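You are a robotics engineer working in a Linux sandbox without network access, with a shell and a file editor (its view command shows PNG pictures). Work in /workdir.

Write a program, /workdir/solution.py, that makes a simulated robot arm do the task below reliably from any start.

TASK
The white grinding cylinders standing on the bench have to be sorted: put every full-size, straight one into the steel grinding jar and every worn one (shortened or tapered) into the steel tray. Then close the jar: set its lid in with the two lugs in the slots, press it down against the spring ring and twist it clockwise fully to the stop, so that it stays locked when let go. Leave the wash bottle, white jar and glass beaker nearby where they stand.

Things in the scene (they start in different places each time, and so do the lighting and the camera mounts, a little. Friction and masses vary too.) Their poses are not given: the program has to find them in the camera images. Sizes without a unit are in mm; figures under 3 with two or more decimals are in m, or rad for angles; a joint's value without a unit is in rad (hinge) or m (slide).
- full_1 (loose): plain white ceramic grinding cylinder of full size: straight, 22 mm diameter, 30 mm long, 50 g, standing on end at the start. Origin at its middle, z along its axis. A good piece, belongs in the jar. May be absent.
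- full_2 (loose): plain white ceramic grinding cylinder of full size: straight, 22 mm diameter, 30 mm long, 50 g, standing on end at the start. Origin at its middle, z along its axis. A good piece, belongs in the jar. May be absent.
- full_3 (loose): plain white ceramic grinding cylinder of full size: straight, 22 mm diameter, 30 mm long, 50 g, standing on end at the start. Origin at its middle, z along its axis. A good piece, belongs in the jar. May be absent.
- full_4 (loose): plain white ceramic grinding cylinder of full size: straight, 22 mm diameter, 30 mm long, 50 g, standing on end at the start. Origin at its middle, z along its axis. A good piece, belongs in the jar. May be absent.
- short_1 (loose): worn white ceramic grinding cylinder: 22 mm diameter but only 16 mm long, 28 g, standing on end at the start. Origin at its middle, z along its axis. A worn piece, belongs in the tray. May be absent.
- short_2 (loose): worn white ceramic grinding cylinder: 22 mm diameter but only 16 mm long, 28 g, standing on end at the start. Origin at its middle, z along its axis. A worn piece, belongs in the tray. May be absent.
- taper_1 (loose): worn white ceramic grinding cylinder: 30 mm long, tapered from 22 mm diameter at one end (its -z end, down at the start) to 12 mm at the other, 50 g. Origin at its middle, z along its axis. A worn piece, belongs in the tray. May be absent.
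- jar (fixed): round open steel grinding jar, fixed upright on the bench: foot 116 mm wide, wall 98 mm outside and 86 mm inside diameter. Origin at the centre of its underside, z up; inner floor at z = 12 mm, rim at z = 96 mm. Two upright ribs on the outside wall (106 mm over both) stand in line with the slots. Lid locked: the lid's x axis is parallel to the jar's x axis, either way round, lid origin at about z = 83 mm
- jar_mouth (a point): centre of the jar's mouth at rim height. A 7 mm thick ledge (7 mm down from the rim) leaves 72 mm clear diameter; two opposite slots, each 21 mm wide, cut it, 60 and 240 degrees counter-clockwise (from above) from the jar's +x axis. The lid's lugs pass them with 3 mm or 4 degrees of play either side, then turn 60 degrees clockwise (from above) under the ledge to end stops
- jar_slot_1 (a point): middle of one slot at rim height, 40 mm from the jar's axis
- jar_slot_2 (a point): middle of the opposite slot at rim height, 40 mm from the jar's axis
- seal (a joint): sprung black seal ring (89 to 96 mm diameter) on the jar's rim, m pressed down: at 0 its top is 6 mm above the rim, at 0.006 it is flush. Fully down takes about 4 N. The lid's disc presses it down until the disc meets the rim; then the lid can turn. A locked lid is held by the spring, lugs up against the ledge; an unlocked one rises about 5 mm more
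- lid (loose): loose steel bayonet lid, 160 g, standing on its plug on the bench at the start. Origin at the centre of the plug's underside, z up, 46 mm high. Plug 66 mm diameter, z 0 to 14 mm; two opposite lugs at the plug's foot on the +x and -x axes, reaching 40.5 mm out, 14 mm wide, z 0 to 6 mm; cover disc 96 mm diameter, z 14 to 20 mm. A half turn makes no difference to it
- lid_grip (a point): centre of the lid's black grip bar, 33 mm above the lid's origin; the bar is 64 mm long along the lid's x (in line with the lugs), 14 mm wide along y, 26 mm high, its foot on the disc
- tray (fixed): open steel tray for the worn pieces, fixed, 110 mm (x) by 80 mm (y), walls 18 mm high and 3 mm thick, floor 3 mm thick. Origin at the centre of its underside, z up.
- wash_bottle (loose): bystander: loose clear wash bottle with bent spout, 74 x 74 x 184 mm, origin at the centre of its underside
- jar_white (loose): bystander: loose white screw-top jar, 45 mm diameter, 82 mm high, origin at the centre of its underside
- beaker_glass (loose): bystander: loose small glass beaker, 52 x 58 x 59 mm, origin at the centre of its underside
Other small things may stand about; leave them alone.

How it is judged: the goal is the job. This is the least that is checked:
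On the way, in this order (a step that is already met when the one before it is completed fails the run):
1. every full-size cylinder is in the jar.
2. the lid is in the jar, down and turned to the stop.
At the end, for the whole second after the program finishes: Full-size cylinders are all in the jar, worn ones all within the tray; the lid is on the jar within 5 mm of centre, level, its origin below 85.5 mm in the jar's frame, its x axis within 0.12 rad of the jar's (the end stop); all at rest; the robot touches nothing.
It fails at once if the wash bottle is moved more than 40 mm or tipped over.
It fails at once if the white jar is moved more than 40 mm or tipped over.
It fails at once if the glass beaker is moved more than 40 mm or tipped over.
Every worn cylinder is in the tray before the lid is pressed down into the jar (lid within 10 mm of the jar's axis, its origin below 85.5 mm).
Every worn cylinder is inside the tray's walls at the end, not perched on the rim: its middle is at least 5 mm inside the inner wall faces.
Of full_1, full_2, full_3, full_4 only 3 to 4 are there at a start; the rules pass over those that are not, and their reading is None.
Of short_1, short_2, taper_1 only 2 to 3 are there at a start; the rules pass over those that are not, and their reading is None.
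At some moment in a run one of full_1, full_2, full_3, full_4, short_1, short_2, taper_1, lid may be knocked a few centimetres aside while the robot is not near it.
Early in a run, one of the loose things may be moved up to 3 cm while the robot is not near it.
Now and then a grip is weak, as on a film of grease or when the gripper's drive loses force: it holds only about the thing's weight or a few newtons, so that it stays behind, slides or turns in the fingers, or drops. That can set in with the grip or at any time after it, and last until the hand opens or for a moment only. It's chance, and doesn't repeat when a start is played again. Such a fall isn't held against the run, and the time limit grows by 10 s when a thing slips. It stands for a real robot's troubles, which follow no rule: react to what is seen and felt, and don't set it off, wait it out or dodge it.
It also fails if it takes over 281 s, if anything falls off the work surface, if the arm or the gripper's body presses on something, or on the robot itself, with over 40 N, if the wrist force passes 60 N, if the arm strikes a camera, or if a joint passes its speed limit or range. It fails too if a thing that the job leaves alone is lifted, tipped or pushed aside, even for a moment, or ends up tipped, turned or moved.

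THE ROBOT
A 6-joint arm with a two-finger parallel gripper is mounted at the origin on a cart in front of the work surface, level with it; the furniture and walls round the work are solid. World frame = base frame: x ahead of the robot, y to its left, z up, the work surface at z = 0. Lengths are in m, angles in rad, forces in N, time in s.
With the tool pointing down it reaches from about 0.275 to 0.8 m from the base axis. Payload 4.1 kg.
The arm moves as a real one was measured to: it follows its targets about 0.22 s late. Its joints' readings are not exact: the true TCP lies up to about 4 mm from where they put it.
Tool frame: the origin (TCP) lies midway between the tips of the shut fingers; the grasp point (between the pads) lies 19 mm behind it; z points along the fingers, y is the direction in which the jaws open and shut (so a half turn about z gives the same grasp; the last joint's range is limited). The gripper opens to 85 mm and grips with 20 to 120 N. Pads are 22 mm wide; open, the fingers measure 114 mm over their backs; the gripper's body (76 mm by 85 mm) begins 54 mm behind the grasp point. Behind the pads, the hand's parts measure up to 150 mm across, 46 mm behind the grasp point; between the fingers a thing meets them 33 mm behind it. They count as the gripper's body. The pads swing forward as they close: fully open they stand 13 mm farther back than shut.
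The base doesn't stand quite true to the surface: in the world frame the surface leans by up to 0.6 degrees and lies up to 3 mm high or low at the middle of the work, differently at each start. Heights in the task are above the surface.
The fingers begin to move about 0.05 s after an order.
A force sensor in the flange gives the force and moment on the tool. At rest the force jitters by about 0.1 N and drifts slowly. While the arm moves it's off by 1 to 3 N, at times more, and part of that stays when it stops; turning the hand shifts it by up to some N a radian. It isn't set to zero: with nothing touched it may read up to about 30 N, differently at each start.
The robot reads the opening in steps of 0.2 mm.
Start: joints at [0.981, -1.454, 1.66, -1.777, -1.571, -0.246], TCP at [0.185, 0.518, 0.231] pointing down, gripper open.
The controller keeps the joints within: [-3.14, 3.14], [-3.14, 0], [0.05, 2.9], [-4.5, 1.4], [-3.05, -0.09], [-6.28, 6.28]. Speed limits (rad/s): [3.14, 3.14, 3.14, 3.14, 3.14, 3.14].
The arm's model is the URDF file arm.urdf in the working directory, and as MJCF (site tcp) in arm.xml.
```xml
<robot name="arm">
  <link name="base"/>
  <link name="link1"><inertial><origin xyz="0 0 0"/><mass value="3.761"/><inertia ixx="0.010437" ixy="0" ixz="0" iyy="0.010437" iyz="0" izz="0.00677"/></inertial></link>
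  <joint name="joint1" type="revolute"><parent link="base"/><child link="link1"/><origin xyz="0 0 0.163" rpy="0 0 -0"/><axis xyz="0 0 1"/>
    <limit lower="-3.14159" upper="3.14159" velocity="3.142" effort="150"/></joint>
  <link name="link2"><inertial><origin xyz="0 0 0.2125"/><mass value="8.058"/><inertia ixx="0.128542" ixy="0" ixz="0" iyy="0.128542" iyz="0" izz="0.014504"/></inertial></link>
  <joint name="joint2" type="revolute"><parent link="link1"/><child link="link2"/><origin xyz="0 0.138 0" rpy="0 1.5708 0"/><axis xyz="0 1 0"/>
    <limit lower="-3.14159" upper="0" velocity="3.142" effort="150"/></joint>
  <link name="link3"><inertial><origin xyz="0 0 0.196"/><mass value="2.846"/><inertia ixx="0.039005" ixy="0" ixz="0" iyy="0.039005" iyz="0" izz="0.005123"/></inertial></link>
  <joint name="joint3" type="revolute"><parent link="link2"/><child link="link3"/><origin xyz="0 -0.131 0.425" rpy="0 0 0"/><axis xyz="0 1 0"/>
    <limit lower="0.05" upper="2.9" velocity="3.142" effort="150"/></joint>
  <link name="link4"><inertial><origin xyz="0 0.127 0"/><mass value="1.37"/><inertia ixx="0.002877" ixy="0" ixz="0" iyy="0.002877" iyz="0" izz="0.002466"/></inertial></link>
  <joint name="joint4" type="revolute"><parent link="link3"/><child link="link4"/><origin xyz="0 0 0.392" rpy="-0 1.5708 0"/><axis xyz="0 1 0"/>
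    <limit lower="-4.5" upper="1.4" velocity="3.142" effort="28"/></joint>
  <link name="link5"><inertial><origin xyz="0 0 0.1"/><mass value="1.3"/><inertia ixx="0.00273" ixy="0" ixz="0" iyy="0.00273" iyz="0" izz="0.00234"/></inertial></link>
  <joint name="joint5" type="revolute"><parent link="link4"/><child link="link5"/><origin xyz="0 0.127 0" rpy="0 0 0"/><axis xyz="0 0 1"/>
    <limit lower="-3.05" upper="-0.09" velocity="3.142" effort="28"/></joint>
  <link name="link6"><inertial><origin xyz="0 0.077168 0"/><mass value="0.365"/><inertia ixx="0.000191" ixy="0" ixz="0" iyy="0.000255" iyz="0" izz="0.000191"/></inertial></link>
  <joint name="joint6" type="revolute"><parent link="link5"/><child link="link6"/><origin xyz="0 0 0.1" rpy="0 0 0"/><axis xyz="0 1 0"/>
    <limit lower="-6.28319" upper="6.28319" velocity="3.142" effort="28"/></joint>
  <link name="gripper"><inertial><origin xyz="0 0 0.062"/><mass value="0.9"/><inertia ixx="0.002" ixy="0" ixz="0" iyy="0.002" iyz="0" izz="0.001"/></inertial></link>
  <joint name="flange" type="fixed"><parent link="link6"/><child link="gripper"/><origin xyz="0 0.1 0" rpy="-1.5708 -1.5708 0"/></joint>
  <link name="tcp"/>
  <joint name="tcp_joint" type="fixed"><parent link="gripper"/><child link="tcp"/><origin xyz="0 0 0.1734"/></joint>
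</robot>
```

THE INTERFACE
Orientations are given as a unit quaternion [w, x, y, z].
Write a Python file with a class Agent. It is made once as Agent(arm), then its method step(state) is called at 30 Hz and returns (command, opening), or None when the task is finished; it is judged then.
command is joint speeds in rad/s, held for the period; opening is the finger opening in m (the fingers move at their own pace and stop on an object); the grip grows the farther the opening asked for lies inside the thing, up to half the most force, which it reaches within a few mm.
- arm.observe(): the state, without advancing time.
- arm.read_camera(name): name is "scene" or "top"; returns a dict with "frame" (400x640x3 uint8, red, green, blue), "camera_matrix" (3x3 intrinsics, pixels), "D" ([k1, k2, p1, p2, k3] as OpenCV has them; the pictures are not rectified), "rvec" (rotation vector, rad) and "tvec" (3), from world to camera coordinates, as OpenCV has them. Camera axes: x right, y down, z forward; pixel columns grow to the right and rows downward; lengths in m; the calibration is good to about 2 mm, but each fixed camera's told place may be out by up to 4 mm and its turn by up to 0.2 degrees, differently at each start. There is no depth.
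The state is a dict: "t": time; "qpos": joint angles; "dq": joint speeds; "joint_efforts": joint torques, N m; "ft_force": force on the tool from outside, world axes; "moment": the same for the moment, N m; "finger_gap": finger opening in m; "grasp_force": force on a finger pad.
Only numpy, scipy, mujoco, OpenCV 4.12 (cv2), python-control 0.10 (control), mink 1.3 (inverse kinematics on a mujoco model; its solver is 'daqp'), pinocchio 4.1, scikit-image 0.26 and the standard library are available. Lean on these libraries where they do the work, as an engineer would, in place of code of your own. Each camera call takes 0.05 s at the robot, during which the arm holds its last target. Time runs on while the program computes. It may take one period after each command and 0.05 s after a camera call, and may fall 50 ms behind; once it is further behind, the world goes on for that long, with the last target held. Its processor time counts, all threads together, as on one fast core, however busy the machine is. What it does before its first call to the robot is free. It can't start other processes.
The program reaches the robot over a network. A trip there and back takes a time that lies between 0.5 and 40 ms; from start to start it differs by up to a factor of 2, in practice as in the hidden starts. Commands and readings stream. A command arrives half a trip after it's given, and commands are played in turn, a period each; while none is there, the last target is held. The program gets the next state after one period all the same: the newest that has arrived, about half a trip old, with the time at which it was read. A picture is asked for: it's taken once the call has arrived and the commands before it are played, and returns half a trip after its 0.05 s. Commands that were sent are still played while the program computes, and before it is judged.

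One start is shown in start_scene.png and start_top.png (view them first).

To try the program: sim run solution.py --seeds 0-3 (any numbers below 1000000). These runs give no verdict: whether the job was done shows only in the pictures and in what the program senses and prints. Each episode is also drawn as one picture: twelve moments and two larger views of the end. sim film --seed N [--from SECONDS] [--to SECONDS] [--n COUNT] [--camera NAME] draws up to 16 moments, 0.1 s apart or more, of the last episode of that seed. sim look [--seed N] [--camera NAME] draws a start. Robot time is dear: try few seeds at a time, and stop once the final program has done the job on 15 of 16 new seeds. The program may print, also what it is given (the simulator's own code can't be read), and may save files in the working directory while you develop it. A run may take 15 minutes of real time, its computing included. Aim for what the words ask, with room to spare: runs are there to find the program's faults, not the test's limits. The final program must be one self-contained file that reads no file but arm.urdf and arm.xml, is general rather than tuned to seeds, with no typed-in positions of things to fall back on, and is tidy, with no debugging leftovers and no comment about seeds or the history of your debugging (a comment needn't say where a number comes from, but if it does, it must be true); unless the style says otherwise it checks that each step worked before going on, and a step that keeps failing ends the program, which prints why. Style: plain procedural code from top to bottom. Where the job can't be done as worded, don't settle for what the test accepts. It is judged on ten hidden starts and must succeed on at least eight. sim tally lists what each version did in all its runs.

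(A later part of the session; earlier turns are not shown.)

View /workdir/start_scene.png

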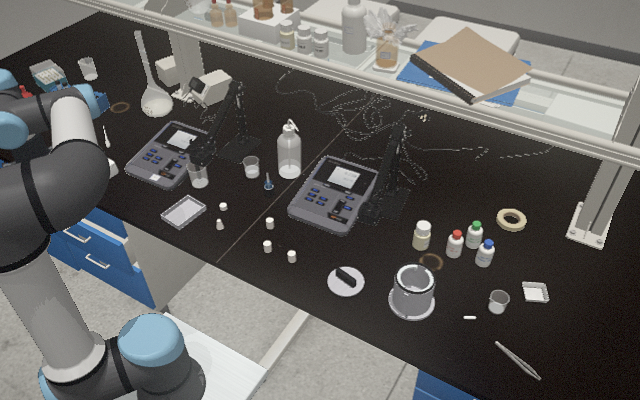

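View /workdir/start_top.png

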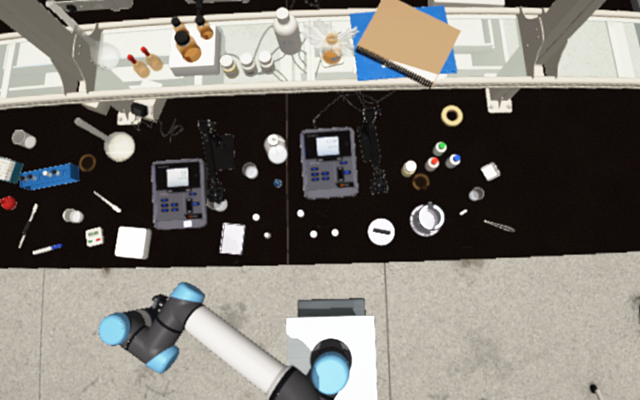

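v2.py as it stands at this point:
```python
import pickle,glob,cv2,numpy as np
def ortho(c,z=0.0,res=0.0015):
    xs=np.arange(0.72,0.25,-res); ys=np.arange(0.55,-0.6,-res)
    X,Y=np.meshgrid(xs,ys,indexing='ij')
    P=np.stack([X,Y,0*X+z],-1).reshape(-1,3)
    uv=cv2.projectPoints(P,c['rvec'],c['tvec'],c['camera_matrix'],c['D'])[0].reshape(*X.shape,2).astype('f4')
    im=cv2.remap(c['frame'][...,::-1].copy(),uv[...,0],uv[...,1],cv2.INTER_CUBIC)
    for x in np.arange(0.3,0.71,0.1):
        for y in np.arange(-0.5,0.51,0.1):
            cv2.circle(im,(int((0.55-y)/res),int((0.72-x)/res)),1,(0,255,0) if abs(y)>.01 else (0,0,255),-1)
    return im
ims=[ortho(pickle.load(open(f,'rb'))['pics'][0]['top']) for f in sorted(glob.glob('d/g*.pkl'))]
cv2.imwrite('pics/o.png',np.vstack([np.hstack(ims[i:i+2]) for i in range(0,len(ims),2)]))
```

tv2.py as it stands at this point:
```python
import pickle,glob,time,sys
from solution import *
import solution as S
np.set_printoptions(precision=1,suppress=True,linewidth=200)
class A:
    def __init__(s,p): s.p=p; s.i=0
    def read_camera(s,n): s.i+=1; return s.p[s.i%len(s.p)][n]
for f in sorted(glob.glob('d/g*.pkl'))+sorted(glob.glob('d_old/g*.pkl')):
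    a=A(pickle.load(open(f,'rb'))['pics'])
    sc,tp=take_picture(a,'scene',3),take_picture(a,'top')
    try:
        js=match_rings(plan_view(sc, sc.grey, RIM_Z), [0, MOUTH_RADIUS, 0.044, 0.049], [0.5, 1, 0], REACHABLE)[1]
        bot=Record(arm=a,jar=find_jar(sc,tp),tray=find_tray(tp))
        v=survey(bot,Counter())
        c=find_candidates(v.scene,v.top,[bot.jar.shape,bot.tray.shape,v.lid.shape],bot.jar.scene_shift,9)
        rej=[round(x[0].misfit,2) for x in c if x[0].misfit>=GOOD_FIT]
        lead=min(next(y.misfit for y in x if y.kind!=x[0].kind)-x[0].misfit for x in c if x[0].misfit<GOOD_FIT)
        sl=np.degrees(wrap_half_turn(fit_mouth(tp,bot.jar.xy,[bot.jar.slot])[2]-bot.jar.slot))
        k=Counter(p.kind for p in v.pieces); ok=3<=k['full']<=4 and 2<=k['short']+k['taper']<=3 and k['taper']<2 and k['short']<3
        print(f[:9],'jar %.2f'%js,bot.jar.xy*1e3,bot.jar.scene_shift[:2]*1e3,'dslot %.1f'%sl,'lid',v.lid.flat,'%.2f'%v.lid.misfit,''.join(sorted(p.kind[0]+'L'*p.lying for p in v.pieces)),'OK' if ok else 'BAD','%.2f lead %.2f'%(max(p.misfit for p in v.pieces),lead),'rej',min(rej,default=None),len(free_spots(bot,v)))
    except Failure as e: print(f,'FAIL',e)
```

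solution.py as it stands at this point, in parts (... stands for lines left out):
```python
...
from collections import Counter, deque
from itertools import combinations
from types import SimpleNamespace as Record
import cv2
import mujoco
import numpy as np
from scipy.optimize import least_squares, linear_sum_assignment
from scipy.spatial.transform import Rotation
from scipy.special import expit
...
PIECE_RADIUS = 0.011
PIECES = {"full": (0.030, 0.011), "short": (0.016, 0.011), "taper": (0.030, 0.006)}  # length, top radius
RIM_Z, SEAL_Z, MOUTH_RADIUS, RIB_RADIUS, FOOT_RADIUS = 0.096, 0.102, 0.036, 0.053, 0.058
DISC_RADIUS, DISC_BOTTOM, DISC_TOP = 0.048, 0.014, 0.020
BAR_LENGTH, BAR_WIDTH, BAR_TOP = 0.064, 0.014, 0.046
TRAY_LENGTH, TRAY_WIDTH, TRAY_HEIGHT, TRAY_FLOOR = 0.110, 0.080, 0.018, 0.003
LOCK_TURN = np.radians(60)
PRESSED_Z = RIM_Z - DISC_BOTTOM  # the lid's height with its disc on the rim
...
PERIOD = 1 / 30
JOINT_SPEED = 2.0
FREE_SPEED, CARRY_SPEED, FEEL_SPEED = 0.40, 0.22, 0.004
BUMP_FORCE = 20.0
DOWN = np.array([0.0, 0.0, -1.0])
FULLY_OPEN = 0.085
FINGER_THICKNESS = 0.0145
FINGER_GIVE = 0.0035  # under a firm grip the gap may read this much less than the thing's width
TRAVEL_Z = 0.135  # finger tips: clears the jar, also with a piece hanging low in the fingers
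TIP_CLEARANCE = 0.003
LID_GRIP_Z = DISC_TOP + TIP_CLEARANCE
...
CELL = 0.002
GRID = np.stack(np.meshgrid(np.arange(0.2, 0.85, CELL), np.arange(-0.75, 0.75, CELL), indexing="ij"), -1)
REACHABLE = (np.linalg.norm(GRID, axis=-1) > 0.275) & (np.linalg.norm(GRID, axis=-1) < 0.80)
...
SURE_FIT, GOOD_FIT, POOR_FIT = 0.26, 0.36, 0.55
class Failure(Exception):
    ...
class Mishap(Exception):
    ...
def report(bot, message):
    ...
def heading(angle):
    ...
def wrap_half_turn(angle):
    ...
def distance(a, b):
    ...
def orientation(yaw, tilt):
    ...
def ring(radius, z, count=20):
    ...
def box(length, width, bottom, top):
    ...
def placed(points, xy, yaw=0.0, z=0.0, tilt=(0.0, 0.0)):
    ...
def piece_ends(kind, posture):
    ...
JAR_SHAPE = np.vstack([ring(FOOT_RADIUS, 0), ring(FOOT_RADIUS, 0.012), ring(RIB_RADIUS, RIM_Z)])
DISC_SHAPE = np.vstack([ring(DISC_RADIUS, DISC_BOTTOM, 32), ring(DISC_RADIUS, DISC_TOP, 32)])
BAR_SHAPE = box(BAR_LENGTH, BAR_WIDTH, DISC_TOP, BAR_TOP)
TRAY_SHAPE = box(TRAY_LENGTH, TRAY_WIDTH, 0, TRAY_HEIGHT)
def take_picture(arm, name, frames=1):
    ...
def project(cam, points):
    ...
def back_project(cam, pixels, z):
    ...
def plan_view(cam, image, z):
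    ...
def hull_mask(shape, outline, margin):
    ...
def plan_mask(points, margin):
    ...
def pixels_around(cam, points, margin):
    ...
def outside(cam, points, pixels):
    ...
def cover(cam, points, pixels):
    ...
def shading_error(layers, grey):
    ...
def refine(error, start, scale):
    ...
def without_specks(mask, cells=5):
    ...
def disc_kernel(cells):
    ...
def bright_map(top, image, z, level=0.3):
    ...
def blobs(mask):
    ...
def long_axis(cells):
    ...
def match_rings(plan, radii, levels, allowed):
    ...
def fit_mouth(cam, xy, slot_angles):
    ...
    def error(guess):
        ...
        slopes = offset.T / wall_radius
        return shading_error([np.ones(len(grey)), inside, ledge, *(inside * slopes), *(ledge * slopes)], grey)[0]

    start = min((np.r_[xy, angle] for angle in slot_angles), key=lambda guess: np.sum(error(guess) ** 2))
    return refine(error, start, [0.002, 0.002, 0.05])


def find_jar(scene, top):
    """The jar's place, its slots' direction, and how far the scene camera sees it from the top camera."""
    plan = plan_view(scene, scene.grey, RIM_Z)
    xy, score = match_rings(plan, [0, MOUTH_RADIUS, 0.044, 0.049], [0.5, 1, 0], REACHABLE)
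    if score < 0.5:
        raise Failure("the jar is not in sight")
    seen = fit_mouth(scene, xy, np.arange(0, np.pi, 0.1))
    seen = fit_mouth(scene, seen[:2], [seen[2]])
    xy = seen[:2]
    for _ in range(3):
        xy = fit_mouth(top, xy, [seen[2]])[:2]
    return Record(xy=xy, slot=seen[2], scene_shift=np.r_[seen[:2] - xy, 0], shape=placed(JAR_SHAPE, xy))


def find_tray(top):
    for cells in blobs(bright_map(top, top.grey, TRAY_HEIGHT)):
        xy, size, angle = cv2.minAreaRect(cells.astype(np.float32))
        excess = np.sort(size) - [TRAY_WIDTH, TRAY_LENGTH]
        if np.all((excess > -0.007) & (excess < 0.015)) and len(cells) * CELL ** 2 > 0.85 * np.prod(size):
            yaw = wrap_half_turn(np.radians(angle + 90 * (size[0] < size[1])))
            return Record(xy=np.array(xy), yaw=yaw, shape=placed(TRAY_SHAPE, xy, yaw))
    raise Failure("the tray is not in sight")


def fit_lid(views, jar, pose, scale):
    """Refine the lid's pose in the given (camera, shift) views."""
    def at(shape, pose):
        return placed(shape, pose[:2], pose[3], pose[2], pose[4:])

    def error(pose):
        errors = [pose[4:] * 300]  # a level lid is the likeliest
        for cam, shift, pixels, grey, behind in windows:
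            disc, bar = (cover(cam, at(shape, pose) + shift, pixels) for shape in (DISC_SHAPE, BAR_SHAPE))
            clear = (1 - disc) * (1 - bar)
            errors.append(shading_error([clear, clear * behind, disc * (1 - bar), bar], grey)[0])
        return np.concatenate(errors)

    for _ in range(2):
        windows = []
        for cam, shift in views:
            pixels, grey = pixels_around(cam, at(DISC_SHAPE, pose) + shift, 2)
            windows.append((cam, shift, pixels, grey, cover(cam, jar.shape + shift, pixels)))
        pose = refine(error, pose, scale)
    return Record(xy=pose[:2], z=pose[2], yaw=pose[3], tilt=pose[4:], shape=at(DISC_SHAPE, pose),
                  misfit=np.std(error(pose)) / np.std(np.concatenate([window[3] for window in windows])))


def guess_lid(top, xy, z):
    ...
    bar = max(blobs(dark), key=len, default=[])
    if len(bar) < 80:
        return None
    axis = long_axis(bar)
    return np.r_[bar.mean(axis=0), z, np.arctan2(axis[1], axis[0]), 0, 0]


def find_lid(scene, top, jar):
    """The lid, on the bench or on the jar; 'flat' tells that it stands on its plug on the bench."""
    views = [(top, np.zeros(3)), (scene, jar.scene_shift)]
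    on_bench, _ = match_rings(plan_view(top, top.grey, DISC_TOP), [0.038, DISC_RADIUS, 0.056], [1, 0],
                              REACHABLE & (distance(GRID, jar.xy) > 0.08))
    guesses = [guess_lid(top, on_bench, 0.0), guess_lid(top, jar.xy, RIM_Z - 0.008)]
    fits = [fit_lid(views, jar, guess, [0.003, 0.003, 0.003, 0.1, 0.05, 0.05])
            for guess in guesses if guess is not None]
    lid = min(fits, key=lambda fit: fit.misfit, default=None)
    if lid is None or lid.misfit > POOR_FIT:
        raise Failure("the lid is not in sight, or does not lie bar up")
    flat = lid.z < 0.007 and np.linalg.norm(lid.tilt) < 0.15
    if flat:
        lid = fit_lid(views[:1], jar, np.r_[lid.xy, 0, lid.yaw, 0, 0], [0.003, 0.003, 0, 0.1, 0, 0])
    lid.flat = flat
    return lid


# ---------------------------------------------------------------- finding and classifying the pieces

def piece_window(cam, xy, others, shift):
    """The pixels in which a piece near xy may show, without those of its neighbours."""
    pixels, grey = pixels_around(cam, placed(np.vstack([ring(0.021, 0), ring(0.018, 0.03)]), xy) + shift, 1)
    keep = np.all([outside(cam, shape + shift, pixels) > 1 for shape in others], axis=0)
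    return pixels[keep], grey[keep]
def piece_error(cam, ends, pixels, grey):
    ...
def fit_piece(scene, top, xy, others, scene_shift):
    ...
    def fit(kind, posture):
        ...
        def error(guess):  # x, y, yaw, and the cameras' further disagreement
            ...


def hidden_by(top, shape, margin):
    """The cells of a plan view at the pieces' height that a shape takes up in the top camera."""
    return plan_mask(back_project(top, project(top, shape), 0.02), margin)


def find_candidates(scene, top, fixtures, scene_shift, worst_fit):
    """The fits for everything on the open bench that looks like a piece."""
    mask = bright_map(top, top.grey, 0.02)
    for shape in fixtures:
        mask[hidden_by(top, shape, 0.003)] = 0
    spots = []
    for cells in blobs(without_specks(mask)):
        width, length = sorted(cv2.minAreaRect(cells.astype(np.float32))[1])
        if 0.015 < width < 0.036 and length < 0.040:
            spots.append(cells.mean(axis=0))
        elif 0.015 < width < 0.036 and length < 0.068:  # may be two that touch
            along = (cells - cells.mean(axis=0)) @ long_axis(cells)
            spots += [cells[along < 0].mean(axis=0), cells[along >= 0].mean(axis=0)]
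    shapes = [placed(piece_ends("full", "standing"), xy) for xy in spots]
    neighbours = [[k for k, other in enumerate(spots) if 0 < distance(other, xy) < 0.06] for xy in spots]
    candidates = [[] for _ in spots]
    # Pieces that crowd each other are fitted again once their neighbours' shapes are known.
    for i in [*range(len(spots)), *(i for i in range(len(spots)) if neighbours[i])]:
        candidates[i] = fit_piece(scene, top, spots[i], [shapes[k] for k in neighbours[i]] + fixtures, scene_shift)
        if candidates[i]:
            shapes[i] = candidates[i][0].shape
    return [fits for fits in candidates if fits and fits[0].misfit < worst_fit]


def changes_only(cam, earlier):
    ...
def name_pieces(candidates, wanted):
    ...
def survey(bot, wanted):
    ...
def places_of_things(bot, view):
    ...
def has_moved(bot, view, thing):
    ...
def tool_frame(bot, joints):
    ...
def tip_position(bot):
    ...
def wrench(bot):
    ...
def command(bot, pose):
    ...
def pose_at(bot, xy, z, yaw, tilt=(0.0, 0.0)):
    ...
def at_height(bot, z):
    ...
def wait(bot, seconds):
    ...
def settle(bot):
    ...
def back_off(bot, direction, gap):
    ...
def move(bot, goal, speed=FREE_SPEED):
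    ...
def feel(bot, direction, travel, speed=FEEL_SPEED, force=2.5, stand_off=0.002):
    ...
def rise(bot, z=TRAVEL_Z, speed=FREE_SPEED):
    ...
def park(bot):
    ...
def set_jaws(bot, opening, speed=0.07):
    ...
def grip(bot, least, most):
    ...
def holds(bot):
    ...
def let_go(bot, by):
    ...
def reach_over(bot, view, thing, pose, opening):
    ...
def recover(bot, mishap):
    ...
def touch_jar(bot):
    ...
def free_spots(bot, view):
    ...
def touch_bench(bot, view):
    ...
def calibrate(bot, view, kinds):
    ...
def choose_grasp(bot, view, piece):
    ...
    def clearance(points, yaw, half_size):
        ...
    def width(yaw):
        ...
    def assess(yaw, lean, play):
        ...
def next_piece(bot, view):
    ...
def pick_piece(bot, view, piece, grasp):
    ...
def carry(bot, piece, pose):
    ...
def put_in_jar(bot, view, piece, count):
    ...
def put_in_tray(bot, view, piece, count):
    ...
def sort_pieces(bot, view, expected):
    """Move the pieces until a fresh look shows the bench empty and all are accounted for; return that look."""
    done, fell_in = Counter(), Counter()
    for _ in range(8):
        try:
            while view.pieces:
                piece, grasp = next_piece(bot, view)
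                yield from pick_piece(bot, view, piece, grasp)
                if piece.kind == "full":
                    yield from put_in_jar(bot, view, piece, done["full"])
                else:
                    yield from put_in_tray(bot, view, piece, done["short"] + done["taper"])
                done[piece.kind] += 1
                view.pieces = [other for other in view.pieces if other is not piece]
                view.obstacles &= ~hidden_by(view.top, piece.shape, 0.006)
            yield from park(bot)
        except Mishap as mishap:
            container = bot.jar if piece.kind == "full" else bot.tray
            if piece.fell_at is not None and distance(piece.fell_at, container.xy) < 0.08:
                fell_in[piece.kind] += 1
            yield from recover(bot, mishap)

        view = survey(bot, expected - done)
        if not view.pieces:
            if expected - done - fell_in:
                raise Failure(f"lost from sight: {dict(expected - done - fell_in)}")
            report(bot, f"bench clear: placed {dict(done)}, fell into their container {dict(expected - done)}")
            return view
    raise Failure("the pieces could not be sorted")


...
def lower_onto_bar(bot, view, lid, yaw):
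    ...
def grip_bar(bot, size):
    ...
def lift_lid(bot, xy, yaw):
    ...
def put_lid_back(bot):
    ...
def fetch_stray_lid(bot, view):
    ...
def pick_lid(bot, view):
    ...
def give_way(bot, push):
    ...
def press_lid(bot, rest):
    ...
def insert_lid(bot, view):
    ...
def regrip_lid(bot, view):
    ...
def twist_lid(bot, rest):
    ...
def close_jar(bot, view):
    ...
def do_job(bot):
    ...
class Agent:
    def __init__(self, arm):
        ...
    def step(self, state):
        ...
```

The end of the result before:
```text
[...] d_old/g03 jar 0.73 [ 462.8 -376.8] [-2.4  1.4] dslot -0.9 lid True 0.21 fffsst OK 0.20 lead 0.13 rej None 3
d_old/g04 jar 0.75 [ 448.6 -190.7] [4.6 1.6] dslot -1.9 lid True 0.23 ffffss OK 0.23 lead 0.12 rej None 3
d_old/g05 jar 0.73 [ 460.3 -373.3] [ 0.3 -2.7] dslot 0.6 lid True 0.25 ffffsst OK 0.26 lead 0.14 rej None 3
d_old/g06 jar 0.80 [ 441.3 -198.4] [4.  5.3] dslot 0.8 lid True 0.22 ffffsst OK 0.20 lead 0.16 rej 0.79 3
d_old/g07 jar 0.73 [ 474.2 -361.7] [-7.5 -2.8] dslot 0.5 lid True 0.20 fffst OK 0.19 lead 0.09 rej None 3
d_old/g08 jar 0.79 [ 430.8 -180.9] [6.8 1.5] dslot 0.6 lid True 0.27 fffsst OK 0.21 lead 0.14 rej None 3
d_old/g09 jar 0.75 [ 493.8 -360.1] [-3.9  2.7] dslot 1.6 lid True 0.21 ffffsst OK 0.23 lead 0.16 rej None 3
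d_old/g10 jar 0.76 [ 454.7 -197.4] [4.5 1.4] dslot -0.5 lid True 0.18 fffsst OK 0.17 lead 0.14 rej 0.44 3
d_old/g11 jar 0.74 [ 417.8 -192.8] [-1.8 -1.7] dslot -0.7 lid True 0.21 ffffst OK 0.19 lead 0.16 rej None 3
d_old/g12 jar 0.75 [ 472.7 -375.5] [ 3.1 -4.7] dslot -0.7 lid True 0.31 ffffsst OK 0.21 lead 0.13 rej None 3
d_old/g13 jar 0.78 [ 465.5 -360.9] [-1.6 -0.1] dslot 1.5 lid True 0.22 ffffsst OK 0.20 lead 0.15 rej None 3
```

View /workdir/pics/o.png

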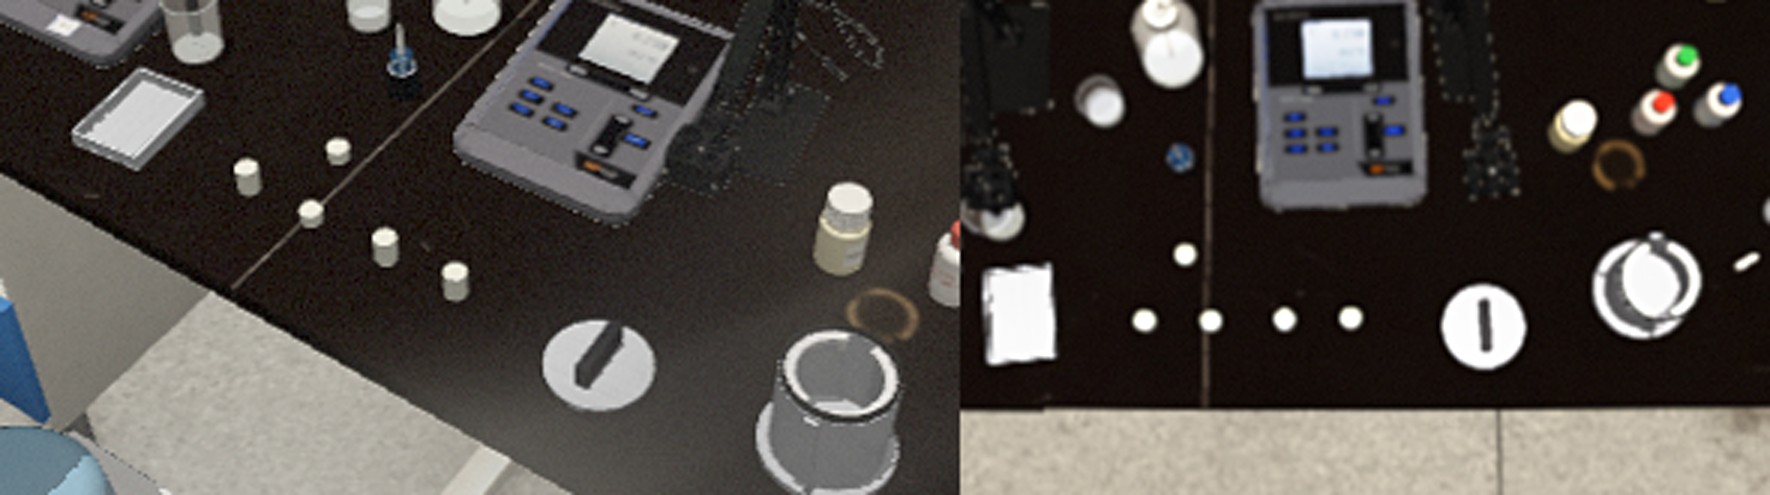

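```bash
cd /workdir; python3 - <<'E'
import pickle,glob,cv2,numpy as np
ims=[]
for k in ('g38','g37','g36'):
    p=pickle.load(open(glob.glob('d/%s*'%k)[0],'rb'))['pics'][0]
    ims.append(cv2.resize(np.hstack([p['scene']['frame'][170:335,140:460],p['top']['frame'][140:305,200:470]])[...,::-1],None,fx=3,fy=3,interpolation=cv2.INTER_CUBIC))
cv2.imwrite('pics/o.png',np.vstack(ims))
E
cat > tl.py <<'E'
exec(open('tv2.py').read().split('for f in')[0])
for k in ('g00','g38','g37'):
    a=A(pickle.load(open(glob.glob('d/%s*'%k)[0],'rb'))['pics'])
    sc,tp=take_picture(a,'scene',3),take_picture(a,'top'); jar=find_jar(sc,tp)
    xy,s=match_rings(plan_view(tp, tp.grey, DISC_TOP), [0.038, DISC_RADIUS, 0.056], [1, 0],REACHABLE & (distance(GRID, jar.xy) > 0.08))
    print(k,xy*1e3,s,guess_lid(tp,xy,0),guess_lid(tp,jar.xy,0.088))
    if k=='g37':
        for c in find_candidates(sc,tp,[jar.shape],jar.scene_shift,.36): print(c[0].xy*1e3,[(f.kind,f.lying,round(float(f.misfit),2)) for f in c])
E
python3 tl.py
```

View /workdir/pics/o.png

```text
g00 [ 436. -190.] 0.8591408 [ 0.4 -0.2  0.  -3.1  0.   0. ] [ 0.5 -0.3  0.1 -2.7  0.   0. ]
g38 [ 486. -366.] 0.9002025 [ 0.5 -0.4  0.   2.2  0.   0. ] None
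g37 [ 452. -200.] 0.87741333 [ 0.5 -0.2  0.  -2.6  0.   0. ] [ 0.5 -0.4  0.1 -2.9  0.   0. ]
[453.2 -38.3] [('short', False, 0.17), ('taper', False, 0.37), ('full', False, 0.37)]
[461.   54.4] [('full', False, 0.17), ('short', False, 0.31), ('taper', False, 0.45)]
[459.4 139.4] [('taper', False, 0.24), ('full', False, 0.42), ('short', False, 0.47)]
[466.2 216.3] [('full', False, 0.16), ('short', False, 0.3), ('taper', False, 0.45)]
[535.1 169. ] [('short', False, 0.24), ('full', False, 0.3), ('taper', False, 0.54)]
[534.8 253.6] [('full', False, 0.18), ('short', False, 0.3), ('taper', False, 0.45)]
[542.   97.7] [('full', False, 0.17), ('short', False, 0.31), ('taper', False, 0.47)]
```

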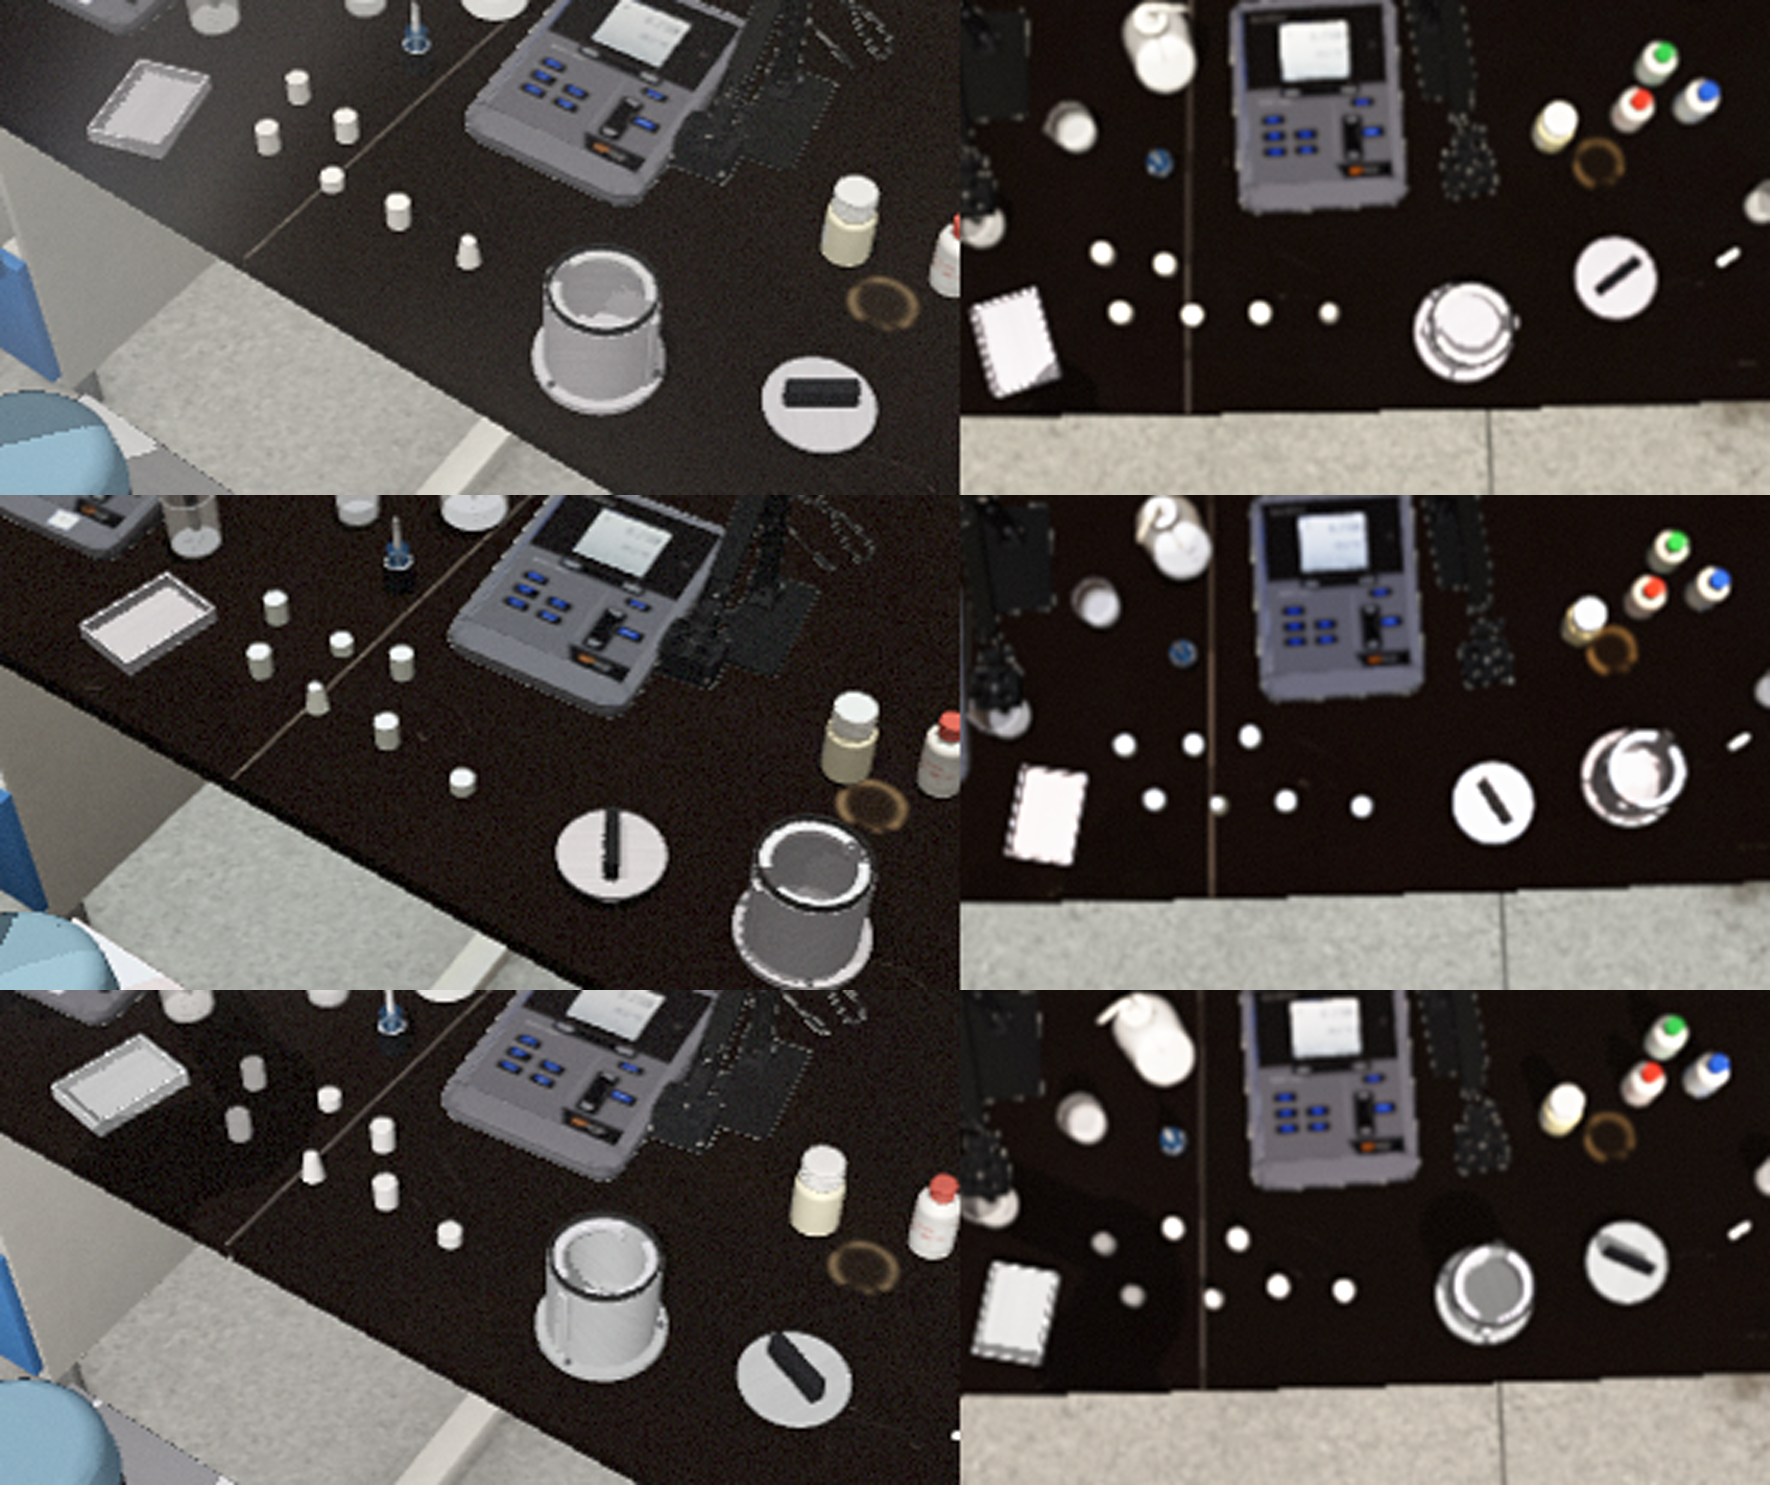

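```bash
cd /workdir; cp solution.py v1.py; python3 - <<'E'
s=open('solution.py').read()
def rep(a,b):
    global s
    assert s.count(a)==1,a
    s=s.replace(a,b)
def swap(start,end,new):
    global s
    i=s.index(start); j=s.index(end,i); s=s[:i]+new+s[j:]
swap("def find_jar","def find_tray","")
rep("def fit_lid(views, jar, pose, scale):","def fit_lid(views, jar_shape, pose, scale):")
rep("cover(cam, jar.shape + shift, pixels)","cover(cam, jar_shape + shift, pixels)")
swap("def find_lid(","# ---------------------------------------------------------------- finding and classifying",'''def guess_lid_on_bench(top, jar_xy):
    allowed = REACHABLE & (distance(GRID, jar_xy) > 0.08)
    xy, _ = match_rings(plan_view(top, top.grey, DISC_TOP), [0.038, DISC_RADIUS, 0.056], [1, 0], allowed)
    return guess_lid(top, xy, 0.0)


def fit_flat_lid(cam, jar_shape, xy, yaw):
    return fit_lid([(cam, np.zeros(3))], jar_shape, np.r_[xy, 0, yaw, 0, 0], [0.003, 0.003, 0, 0.1, 0, 0])


def find_lid(scene, top, jar):
    """The lid, on the bench or on the jar; 'flat' tells that it stands on its plug on the bench."""
    views = [(top, np.zeros(3)), (scene, jar.scene_shift)]
    guesses = [guess_lid_on_bench(top, jar.xy), guess_lid(top, jar.xy, RIM_Z - 0.008)]
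    fits = [fit_lid(views, jar.shape, guess, [0.003, 0.003, 0.003, 0.1, 0.05, 0.05])
            for guess in guesses if guess is not None]
    lid = min(fits, key=lambda fit: fit.misfit, default=None)
    if lid is None or lid.misfit > POOR_FIT:
        raise Failure("the lid is not in sight, or does not lie bar up")
    flat = lid.z < 0.007 and np.linalg.norm(lid.tilt) < 0.15
    if flat:
        lid = fit_flat_lid(top, jar.shape, lid.xy, lid.yaw)
    lid.flat = flat
    return lid


def find_jar(scene, top):
    """The jar's place, its slots' direction, and the scene camera's shift against the top camera."""
    plan = plan_view(scene, scene.grey, RIM_Z)
    xy, score = match_rings(plan, [0, MOUTH_RADIUS, 0.044, 0.049], [0.5, 1, 0], REACHABLE)
    if score < 0.5:
        raise Failure("the jar is not in sight")
    seen = fit_mouth(scene, xy, np.arange(0, np.pi, 0.1))
    seen = fit_mouth(scene, seen[:2], [seen[2]])
    shape = placed(JAR_SHAPE, seen[:2])

    # From above the ledge can merge with the shiny floor, so the shift is first measured on the lid.
    guess = guess_lid_on_bench(top, seen[:2])
    if guess is None:
        raise Failure("the lid is not in sight")
    lid = fit_flat_lid(top, shape, guess[:2], guess[3])
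    shift = fit_flat_lid(scene, shape, lid.xy, lid.yaw).xy - lid.xy
    xy = seen[:2] - shift
    from_top = fit_mouth(top, xy, [seen[2]])[:2]
    if DEBUG: DEBUG.append(from_top - xy)
    if distance(from_top, xy) < 0.004:
        xy = from_top
    return Record(xy=xy, slot=seen[2], scene_shift=np.r_[shift, 0], shape=placed(JAR_SHAPE, xy))

DEBUG=[0]

''')
rep('''    mask = bright_map(top, top.grey, 0.02)
''','''    mask = bright_map(top, top.grey, 0.02)
    scene, top = without_lines(scene), without_lines(top)
''')
rep('''def find_candidates(''','''def without_lines(cam):
    """The picture without seams and scratches."""
    square = np.ones((3, 3), np.uint8)
    solid = cv2.dilate(cv2.morphologyEx(cam.grey, cv2.MORPH_OPEN, square), square)
    return Record(**{**vars(cam), "grey": np.minimum(cam.grey, solid)})


def find_candidates(''')
rep("    for _ in range(8):\n","    for _ in range(12):\n")
open('solution.py','w').write(s)
t=open('tv2.py').read().replace("'dslot %.1f'%sl","'dtop',S.DEBUG[-1]*1e3,'dslot %.1f'%sl,'z %.1f'%(1e3*fit_lid([(tp,np.zeros(3)),(sc,bot.jar.scene_shift)],bot.jar.shape,guess_lid_on_bench(tp,bot.jar.xy),[0.003, 0.003, 0.003, 0.1, 0.05, 0.05]).z)")
open('tv2.py','w').write(t)
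E
OMP_NUM_THREADS=1 python3 tv2.py
```

```text
d/g00_233 jar 0.78 [ 481.8 -386.5] [ 5.7 12.2] dtop [0.4 0.1] dslot 0.6 z 0.3 lid True 0.32 fffss OK 0.19 lead 0.14 rej None 3
d/g01_234 jar 0.74 [ 435.  -194.9] [-7.8  1.4] dtop [-0.   2.2] dslot 0.1 z -0.1 lid True 0.18 fffst OK 0.17 lead 0.14 rej None 3
d/g02_235 jar 0.76 [ 454.2 -188.7] [-1.7 -4.8] dtop [0.7 1. ] dslot -1.3 z 0.0 lid True 0.29 ffffsst OK 0.18 lead 0.17 rej 0.45 3
d/g03_234 jar 0.76 [ 447.1 -190.8] [10.6 -5.5] dtop [1.5 0.2] dslot 0.3 z 0.1 lid True 0.21 fffsst OK 0.18 lead 0.12 rej None 3
d/g04_234 jar 0.75 [ 439.4 -191.5] [6.8 6. ] dtop [1.5 0.9] dslot -0.3 z -0.0 lid True 0.20 ffffsst OK 0.18 lead 0.15 rej None 3
d/g05_237 jar 0.75 [ 443.4 -186.8] [-4.1  1.4] dtop [-0.4  0.9] dslot 0.1 z -0.0 lid True 0.23 ffffsst OK 0.20 lead 0.12 rej None 3
d/g06_238 jar 0.69 [ 451.3 -199.2] [1.4 2.1] dtop [0.2 0.5] dslot -2.6 z 0.2 lid True 0.27 fffsst OK 0.18 lead 0.11 rej None 3
d/g07_239 jar 0.77 [ 448.  -195.3] [-3.7 -0.4] dtop [0.5 1.7] dslot -0.3 z -0.0 lid True 0.28 fffsst OK 0.16 lead 0.16 rej None 3
d/g08_239 jar 0.77 [ 428.3 -194.4] [ 8.  -0.9] dtop [-1.1  0.2] dslot 0.4 z -0.0 lid True 0.27 fffsst OK 0.18 lead 0.10 rej None 3
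d/g09_241 jar 0.77 [ 452.9 -187.8] [ 4.2 -1.1] dtop [-0.7 -0.7] dslot -0.7 z -0.1 lid True 0.18 fffsst OK 0.18 lead 0.15 rej None 3
d/g10_242 jar 0.77 [ 462.5 -370. ] [2.3 7. ] dtop [-0.4  1. ] dslot -1.4 z -0.1 lid True 0.22 fffsst OK 0.16 lead 0.17 rej None 3
d/g11_244 jar 0.77 [ 468.1 -380.6] [-3.2 -2. ] dtop [0.7 0.4] dslot 0.7 z 0.1 lid True 0.21 ffffst OK 0.17 lead 0.18 rej 0.7 3
d/g12_245 jar 0.79 [ 475.  -362.3] [ 1.1 -4.9] dtop [1.7 0.6] dslot -1.3 z 0.1 lid True 0.25 fffsst OK 0.17 lead 0.15 rej None 3
d/g13_242 jar 0.77 [ 460.1 -377.6] [ 1.6 12.5] dtop [0.8 1. ] dslot -1.2 z 0.1 lid True 0.27 fffsst OK 0.18 lead 0.14 rej None 3
d/g14_243 jar 0.73 [ 434.8 -196.3] [-2.4 -3. ] dtop [ 1.2 -0.1] dslot 0.5 z -0.0 lid True 0.31 ffffsst OK 0.19 lead 0.08 rej None 3
d/g15_246 jar 0.78 [ 451.3 -200.9] [ 9.5 -2.1] dtop [0.9 0.2] dslot 0.3 z 0.0 lid True 0.27 ffffsst OK 0.18 lead 0.15 rej None 3
d/g16_246 jar 0.77 [ 452.8 -182.5] [ 5.2 -2.7] dtop [ 0.7 -0.4] dslot 0.5 z 0.1 lid True 0.23 ffffst OK 0.18 lead 0.13 rej None 3
d/g17_246 jar 0.75 [ 421.5 -197.5] [-1.2 -0.6] dtop [1.  1.8] dslot -0.2 z -0.2 lid True 0.17 ffffst OK 0.17 lead 0.15 rej None 3
d/g18_248 jar 0.78 [ 452.9 -179.7] [0.4 1.3] dtop [1.  0.6] dslot 0.3 z -0.1 lid True 0.18 ffffsst OK 0.20 lead 0.14 rej None 3
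d/g19_249 jar 0.78 [ 473.  -364.2] [ 2.1 -1.7] dtop [2.7 1.9] dslot 0.5 z -0.2 lid True 0.18 ffffsst OK 0.18 lead 0.13 rej None 3
d/g20_249 jar 0.73 [ 452.2 -190.5] [6. 7.] dtop [1.3 0.8] dslot 0.3 z 0.0 lid True 0.23 ffffsst OK 0.18 lead 0.14 rej None 3
d/g21_249 jar 0.77 [ 467.9 -360.4] [-5.4 -3.1] dtop [1.8 1.2] dslot 0.3 z -0.1 lid True 0.23 ffffsst OK 0.19 lead 0.16 rej None 3
d/g22_251 jar 0.77 [ 433.4 -194.8] [13.6 -3.5] dtop [1.9 0.8] dslot -0.7 z -0.2 lid True 0.17 fffsst OK 0.17 lead 0.15 rej 0.53 3
d/g23_252 jar 0.75 [ 488.3 -372.9] [-0.3 -9.8] dtop [1.3 0.5] dslot -0.3 z 0.1 lid True 0.32 fffsst OK 0.17 lead 0.12 rej 0.51 3
d/g24_253 jar 0.75 [ 488.6 -365.5] [1.2 0.9] dtop [0.3 0.9] dslot 0.0 z -0.0 lid True 0.14 ffffss OK 0.16 lead 0.16 rej None 3
d/g25_252 jar 0.78 [ 497.7 -383.4] [4.9 2.9] dtop [1.8 1.6] dslot 0.7 z 0.0 lid True 0.17 ffffsst OK 0.17 lead 0.17 rej None 3
d/g26_254 jar 0.76 [ 440.6 -190.5] [ 4.7 -3. ] dtop [1.6 1.8] dslot 0.1 z -0.1 lid True 0.18 fffst OK 0.17 lead 0.15 rej None 3
d/g27_255 jar 0.78 [ 450.  -189.5] [2.  4.9] dtop [-0.2 -0.1] dslot 2.2 z 0.1 lid True 0.19 fffsst OK 0.16 lead 0.17 rej None 3
d/g28_256 jar 0.76 [ 442.8 -194.4] [-3.1  0.6] dtop [0.3 0.9] dslot -0.3 z -0.1 lid True 0.20 fffsst OK 0.15 lead 0.17 rej None 3
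d/g29_256 jar 0.74 [ 486.7 -378.5] [ 2.1 -2.7] dtop [1.6 0.2] dslot 0.7 z -0.1 lid True 0.19 ffffsst OK 0.17 lead 0.15 rej None 3
d/g30_258 jar 0.77 [ 476.1 -357.1] [-1.2 -0.3] dtop [0.6 1.4] dslot -1.6 z 0.0 lid True 0.26 fffst OK 0.20 lead 0.12 rej None 3
d/g31_258 jar 0.76 [ 449.3 -178. ] [ 9.1 -3.5] dtop [-0.  -0.5] dslot 1.4 z -0.1 lid True 0.28 fffst OK 0.16 lead 0.11 rej None 3
d/g32_259 jar 0.78 [ 488.1 -378.1] [-1.7  6.2] dtop [-0.1  0.4] dslot -0.4 z 0.1 lid True 0.22 fffst OK 0.15 lead 0.12 rej None 3
d/g33_260 jar 0.78 [ 470.8 -376.2] [8.8 4.1] dtop [-1.4  0.7] dslot 1.3 z 0.1 lid True 0.29 fffst OK 0.18 lead 0.12 rej None 3
d/g34_261 jar 0.73 [ 464.4 -359.6] [ 4.9 -9.5] dtop [1.4 1.3] dslot 0.3 z 0.1 lid True 0.32 fffsst OK 0.17 lead 0.10 rej 0.44 3
d/g35_262 jar 0.76 [ 501.8 -377. ] [-8.  -0.3] dtop [1.9 0. ] dslot -0.1 z -0.1 lid True 0.17 fffss OK 0.17 lead 0.16 rej None 3
d/g36_261 jar 0.70 [ 448.9 -196.9] [ 5.3 10.2] dtop [-0.   0.4] dslot -2.3 z 0.2 lid True 0.27 ffffsst OK 0.19 lead 0.10 rej None 3
d/g37_263 jar 0.75 [ 477.7 -371.6] [3.1 3.7] dtop [1.7 2.3] dslot 0.4 z 0.1 lid True 0.28 ffffsst OK 0.20 lead 0.12 rej None 3
d/g38_264 jar 0.76 [ 427.7 -182.2] [9.6 1.5] dtop [ 0.3 -0.6] dslot -2.5 z -0.0 lid True 0.20 ffffst OK 0.20 lead 0.10 rej None 3
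d/g39_265 jar 0.77 [ 419.  -205.5] [1.9 4.8] dtop [3.5 3.3] dslot -0.0 z 0.0 lid True 0.24 ffffsst OK 0.20 lead 0.14 rej None 3
d/g40_264 jar 0.77 [ 433.4 -199.9] [ 5.5 -0.3] dtop [1.1 0.2] dslot 1.3 z -0.2 lid True 0.18 fffss OK 0.17 lead 0.14 rej 0.48 3
d/g41_266 jar 0.80 [ 476.2 -383.5] [2.5 3.9] dtop [0.5 1.1] dslot -0.7 z -0.1 lid True 0.20 fffss OK 0.21 lead 0.13 rej None 3
d/g42_267 jar 0.77 [ 467.  -370.3] [ 0.3 -4.8] dtop [1.8 1.2] dslot 0.5 z -0.1 lid True 0.19 ffffss OK 0.15 lead 0.15 rej 0.73 3
d/g43_267 jar 0.75 [ 486.9 -374.9] [-0.5 -2.7] dtop [1.2 1. ] dslot -0.5 z -0.0 lid True 0.19 fffst OK 0.21 lead 0.12 rej None 3
d/g44_268 jar 0.75 [ 469.6 -372.8] [ 0.4 -7.4] dtop [2.2 1.7] dslot -0.9 z -0.2 lid True 0.26 fffst OK 0.18 lead 0.12 rej 0.7 3
d/g45_270 jar 0.75 [ 473.9 -387.4] [-2.9  4.7] dtop [0.1 0.8] dslot 0.2 z 0.1 lid True 0.27 ffffst OK 0.16 lead 0.15 rej None 3
d/g46_270 jar 0.76 [ 481.2 -371.6] [ 4.  -4.1] dtop [0.4 0.3] dslot -0.2 z -0.1 lid True 0.16 fffst OK 0.16 lead 0.17 rej None 3
d/g47_272 jar 0.75 [ 444.2 -185.1] [ 5.5 -2.1] dtop [0.7 1.1] dslot -0.7 z -0.2 lid True 0.20 fffst OK 0.18 lead 0.13 rej None 3
d/g48_271 jar 0.77 [ 435.  -198.4] [-0.2 -0.1] dtop [1.  0.3] dslot 0.8 z 0.0 lid True 0.17 fffsst OK 0.20 lead 0.15 rej None 3
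d_old/g00 jar 0.78 [ 470.2 -368.4] [ 6.  -3.5] dtop [0.9 1.1] dslot -0.1 z -0.0 lid True 0.18 ffffsst OK 0.18 lead 0.15 rej None 3
d_old/g01 jar 0.78 [ 444.9 -198.4] [-3.7  0.6] dtop [-0.8  0.4] dslot -0.8 z -0.1 lid True 0.19 fffst OK 0.17 lead 0.12 rej 0.51 3
d_old/g02 jar 0.78 [ 432.1 -197.3] [-6.4  3.8] dtop [-0.1  1.2] dslot -0.4 z 0.0 lid True 0.20 ffffsst OK 0.20 lead 0.15 rej None 3
d_old/g03 jar 0.73 [ 462.7 -376.8] [-1.1  2. ] dtop [1.2 0.6] dslot -0.9 z -0.1 lid True 0.21 fffsst OK 0.19 lead 0.14 rej None 3
d_old/g04 jar 0.75 [ 448.6 -190.7] [6.7 2.1] dtop [2.1 0.5] dslot -1.9 z -0.2 lid True 0.23 ffffss OK 0.20 lead 0.13 rej None 3
d_old/g05 jar 0.73 [ 460.2 -373.4] [ 2.6 -0.4] dtop [2.2 2.2] dslot 0.4 z 0.0 lid True 0.24 ffffsst OK 0.18 lead 0.16 rej None 3
d_old/g06 jar 0.80 [ 441.2 -198.4] [4.1 5.7] dtop [0.1 0.4] dslot 0.8 z 0.0 lid True 0.22 ffffsst OK 0.18 lead 0.17 rej 0.8 3
d_old/g07 jar 0.73 [ 474. -362.] [-5.1 -0.9] dtop [2.3 1.6] dslot 0.6 z -0.0 lid True 0.20 fffst OK 0.19 lead 0.10 rej None 3
d_old/g08 jar 0.79 [ 430.9 -180.9] [8.4 1.5] dtop [ 1.7 -0.1] dslot 0.5 z 0.1 lid True 0.27 fffsst OK 0.19 lead 0.13 rej None 3
d_old/g09 jar 0.75 [ 493.8 -360.2] [-3.4  3.6] dtop [0.5 0.8] dslot 1.6 z -0.1 lid True 0.21 ffffsst OK 0.20 lead 0.13 rej None 3
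d_old/g10 jar 0.76 [ 454.7 -197.4] [4.1 0.6] dtop [-0.3 -0.8] dslot -0.5 z -0.1 lid True 0.18 fffsst OK 0.17 lead 0.13 rej 0.4 3
d_old/g11 jar 0.74 [ 417.7 -192.9] [-0.3 -0.5] dtop [1.3 1.1] dslot -0.8 z -0.0 lid True 0.21 ffffst OK 0.16 lead 0.16 rej None 3
d_old/g12 jar 0.75 [ 472.7 -375.6] [ 2.6 -3.9] dtop [-0.6  0.8] dslot -0.7 z 0.2 lid True 0.31 ffffsst OK 0.19 lead 0.14 rej None 3
d_old/g13 jar 0.78 [ 465.5 -361.1] [-0.   1.2] dtop [1.6 1.2] dslot 1.5 z 0.1 lid True 0.22 ffffsst OK 0.18 lead 0.14 rej None 3
```

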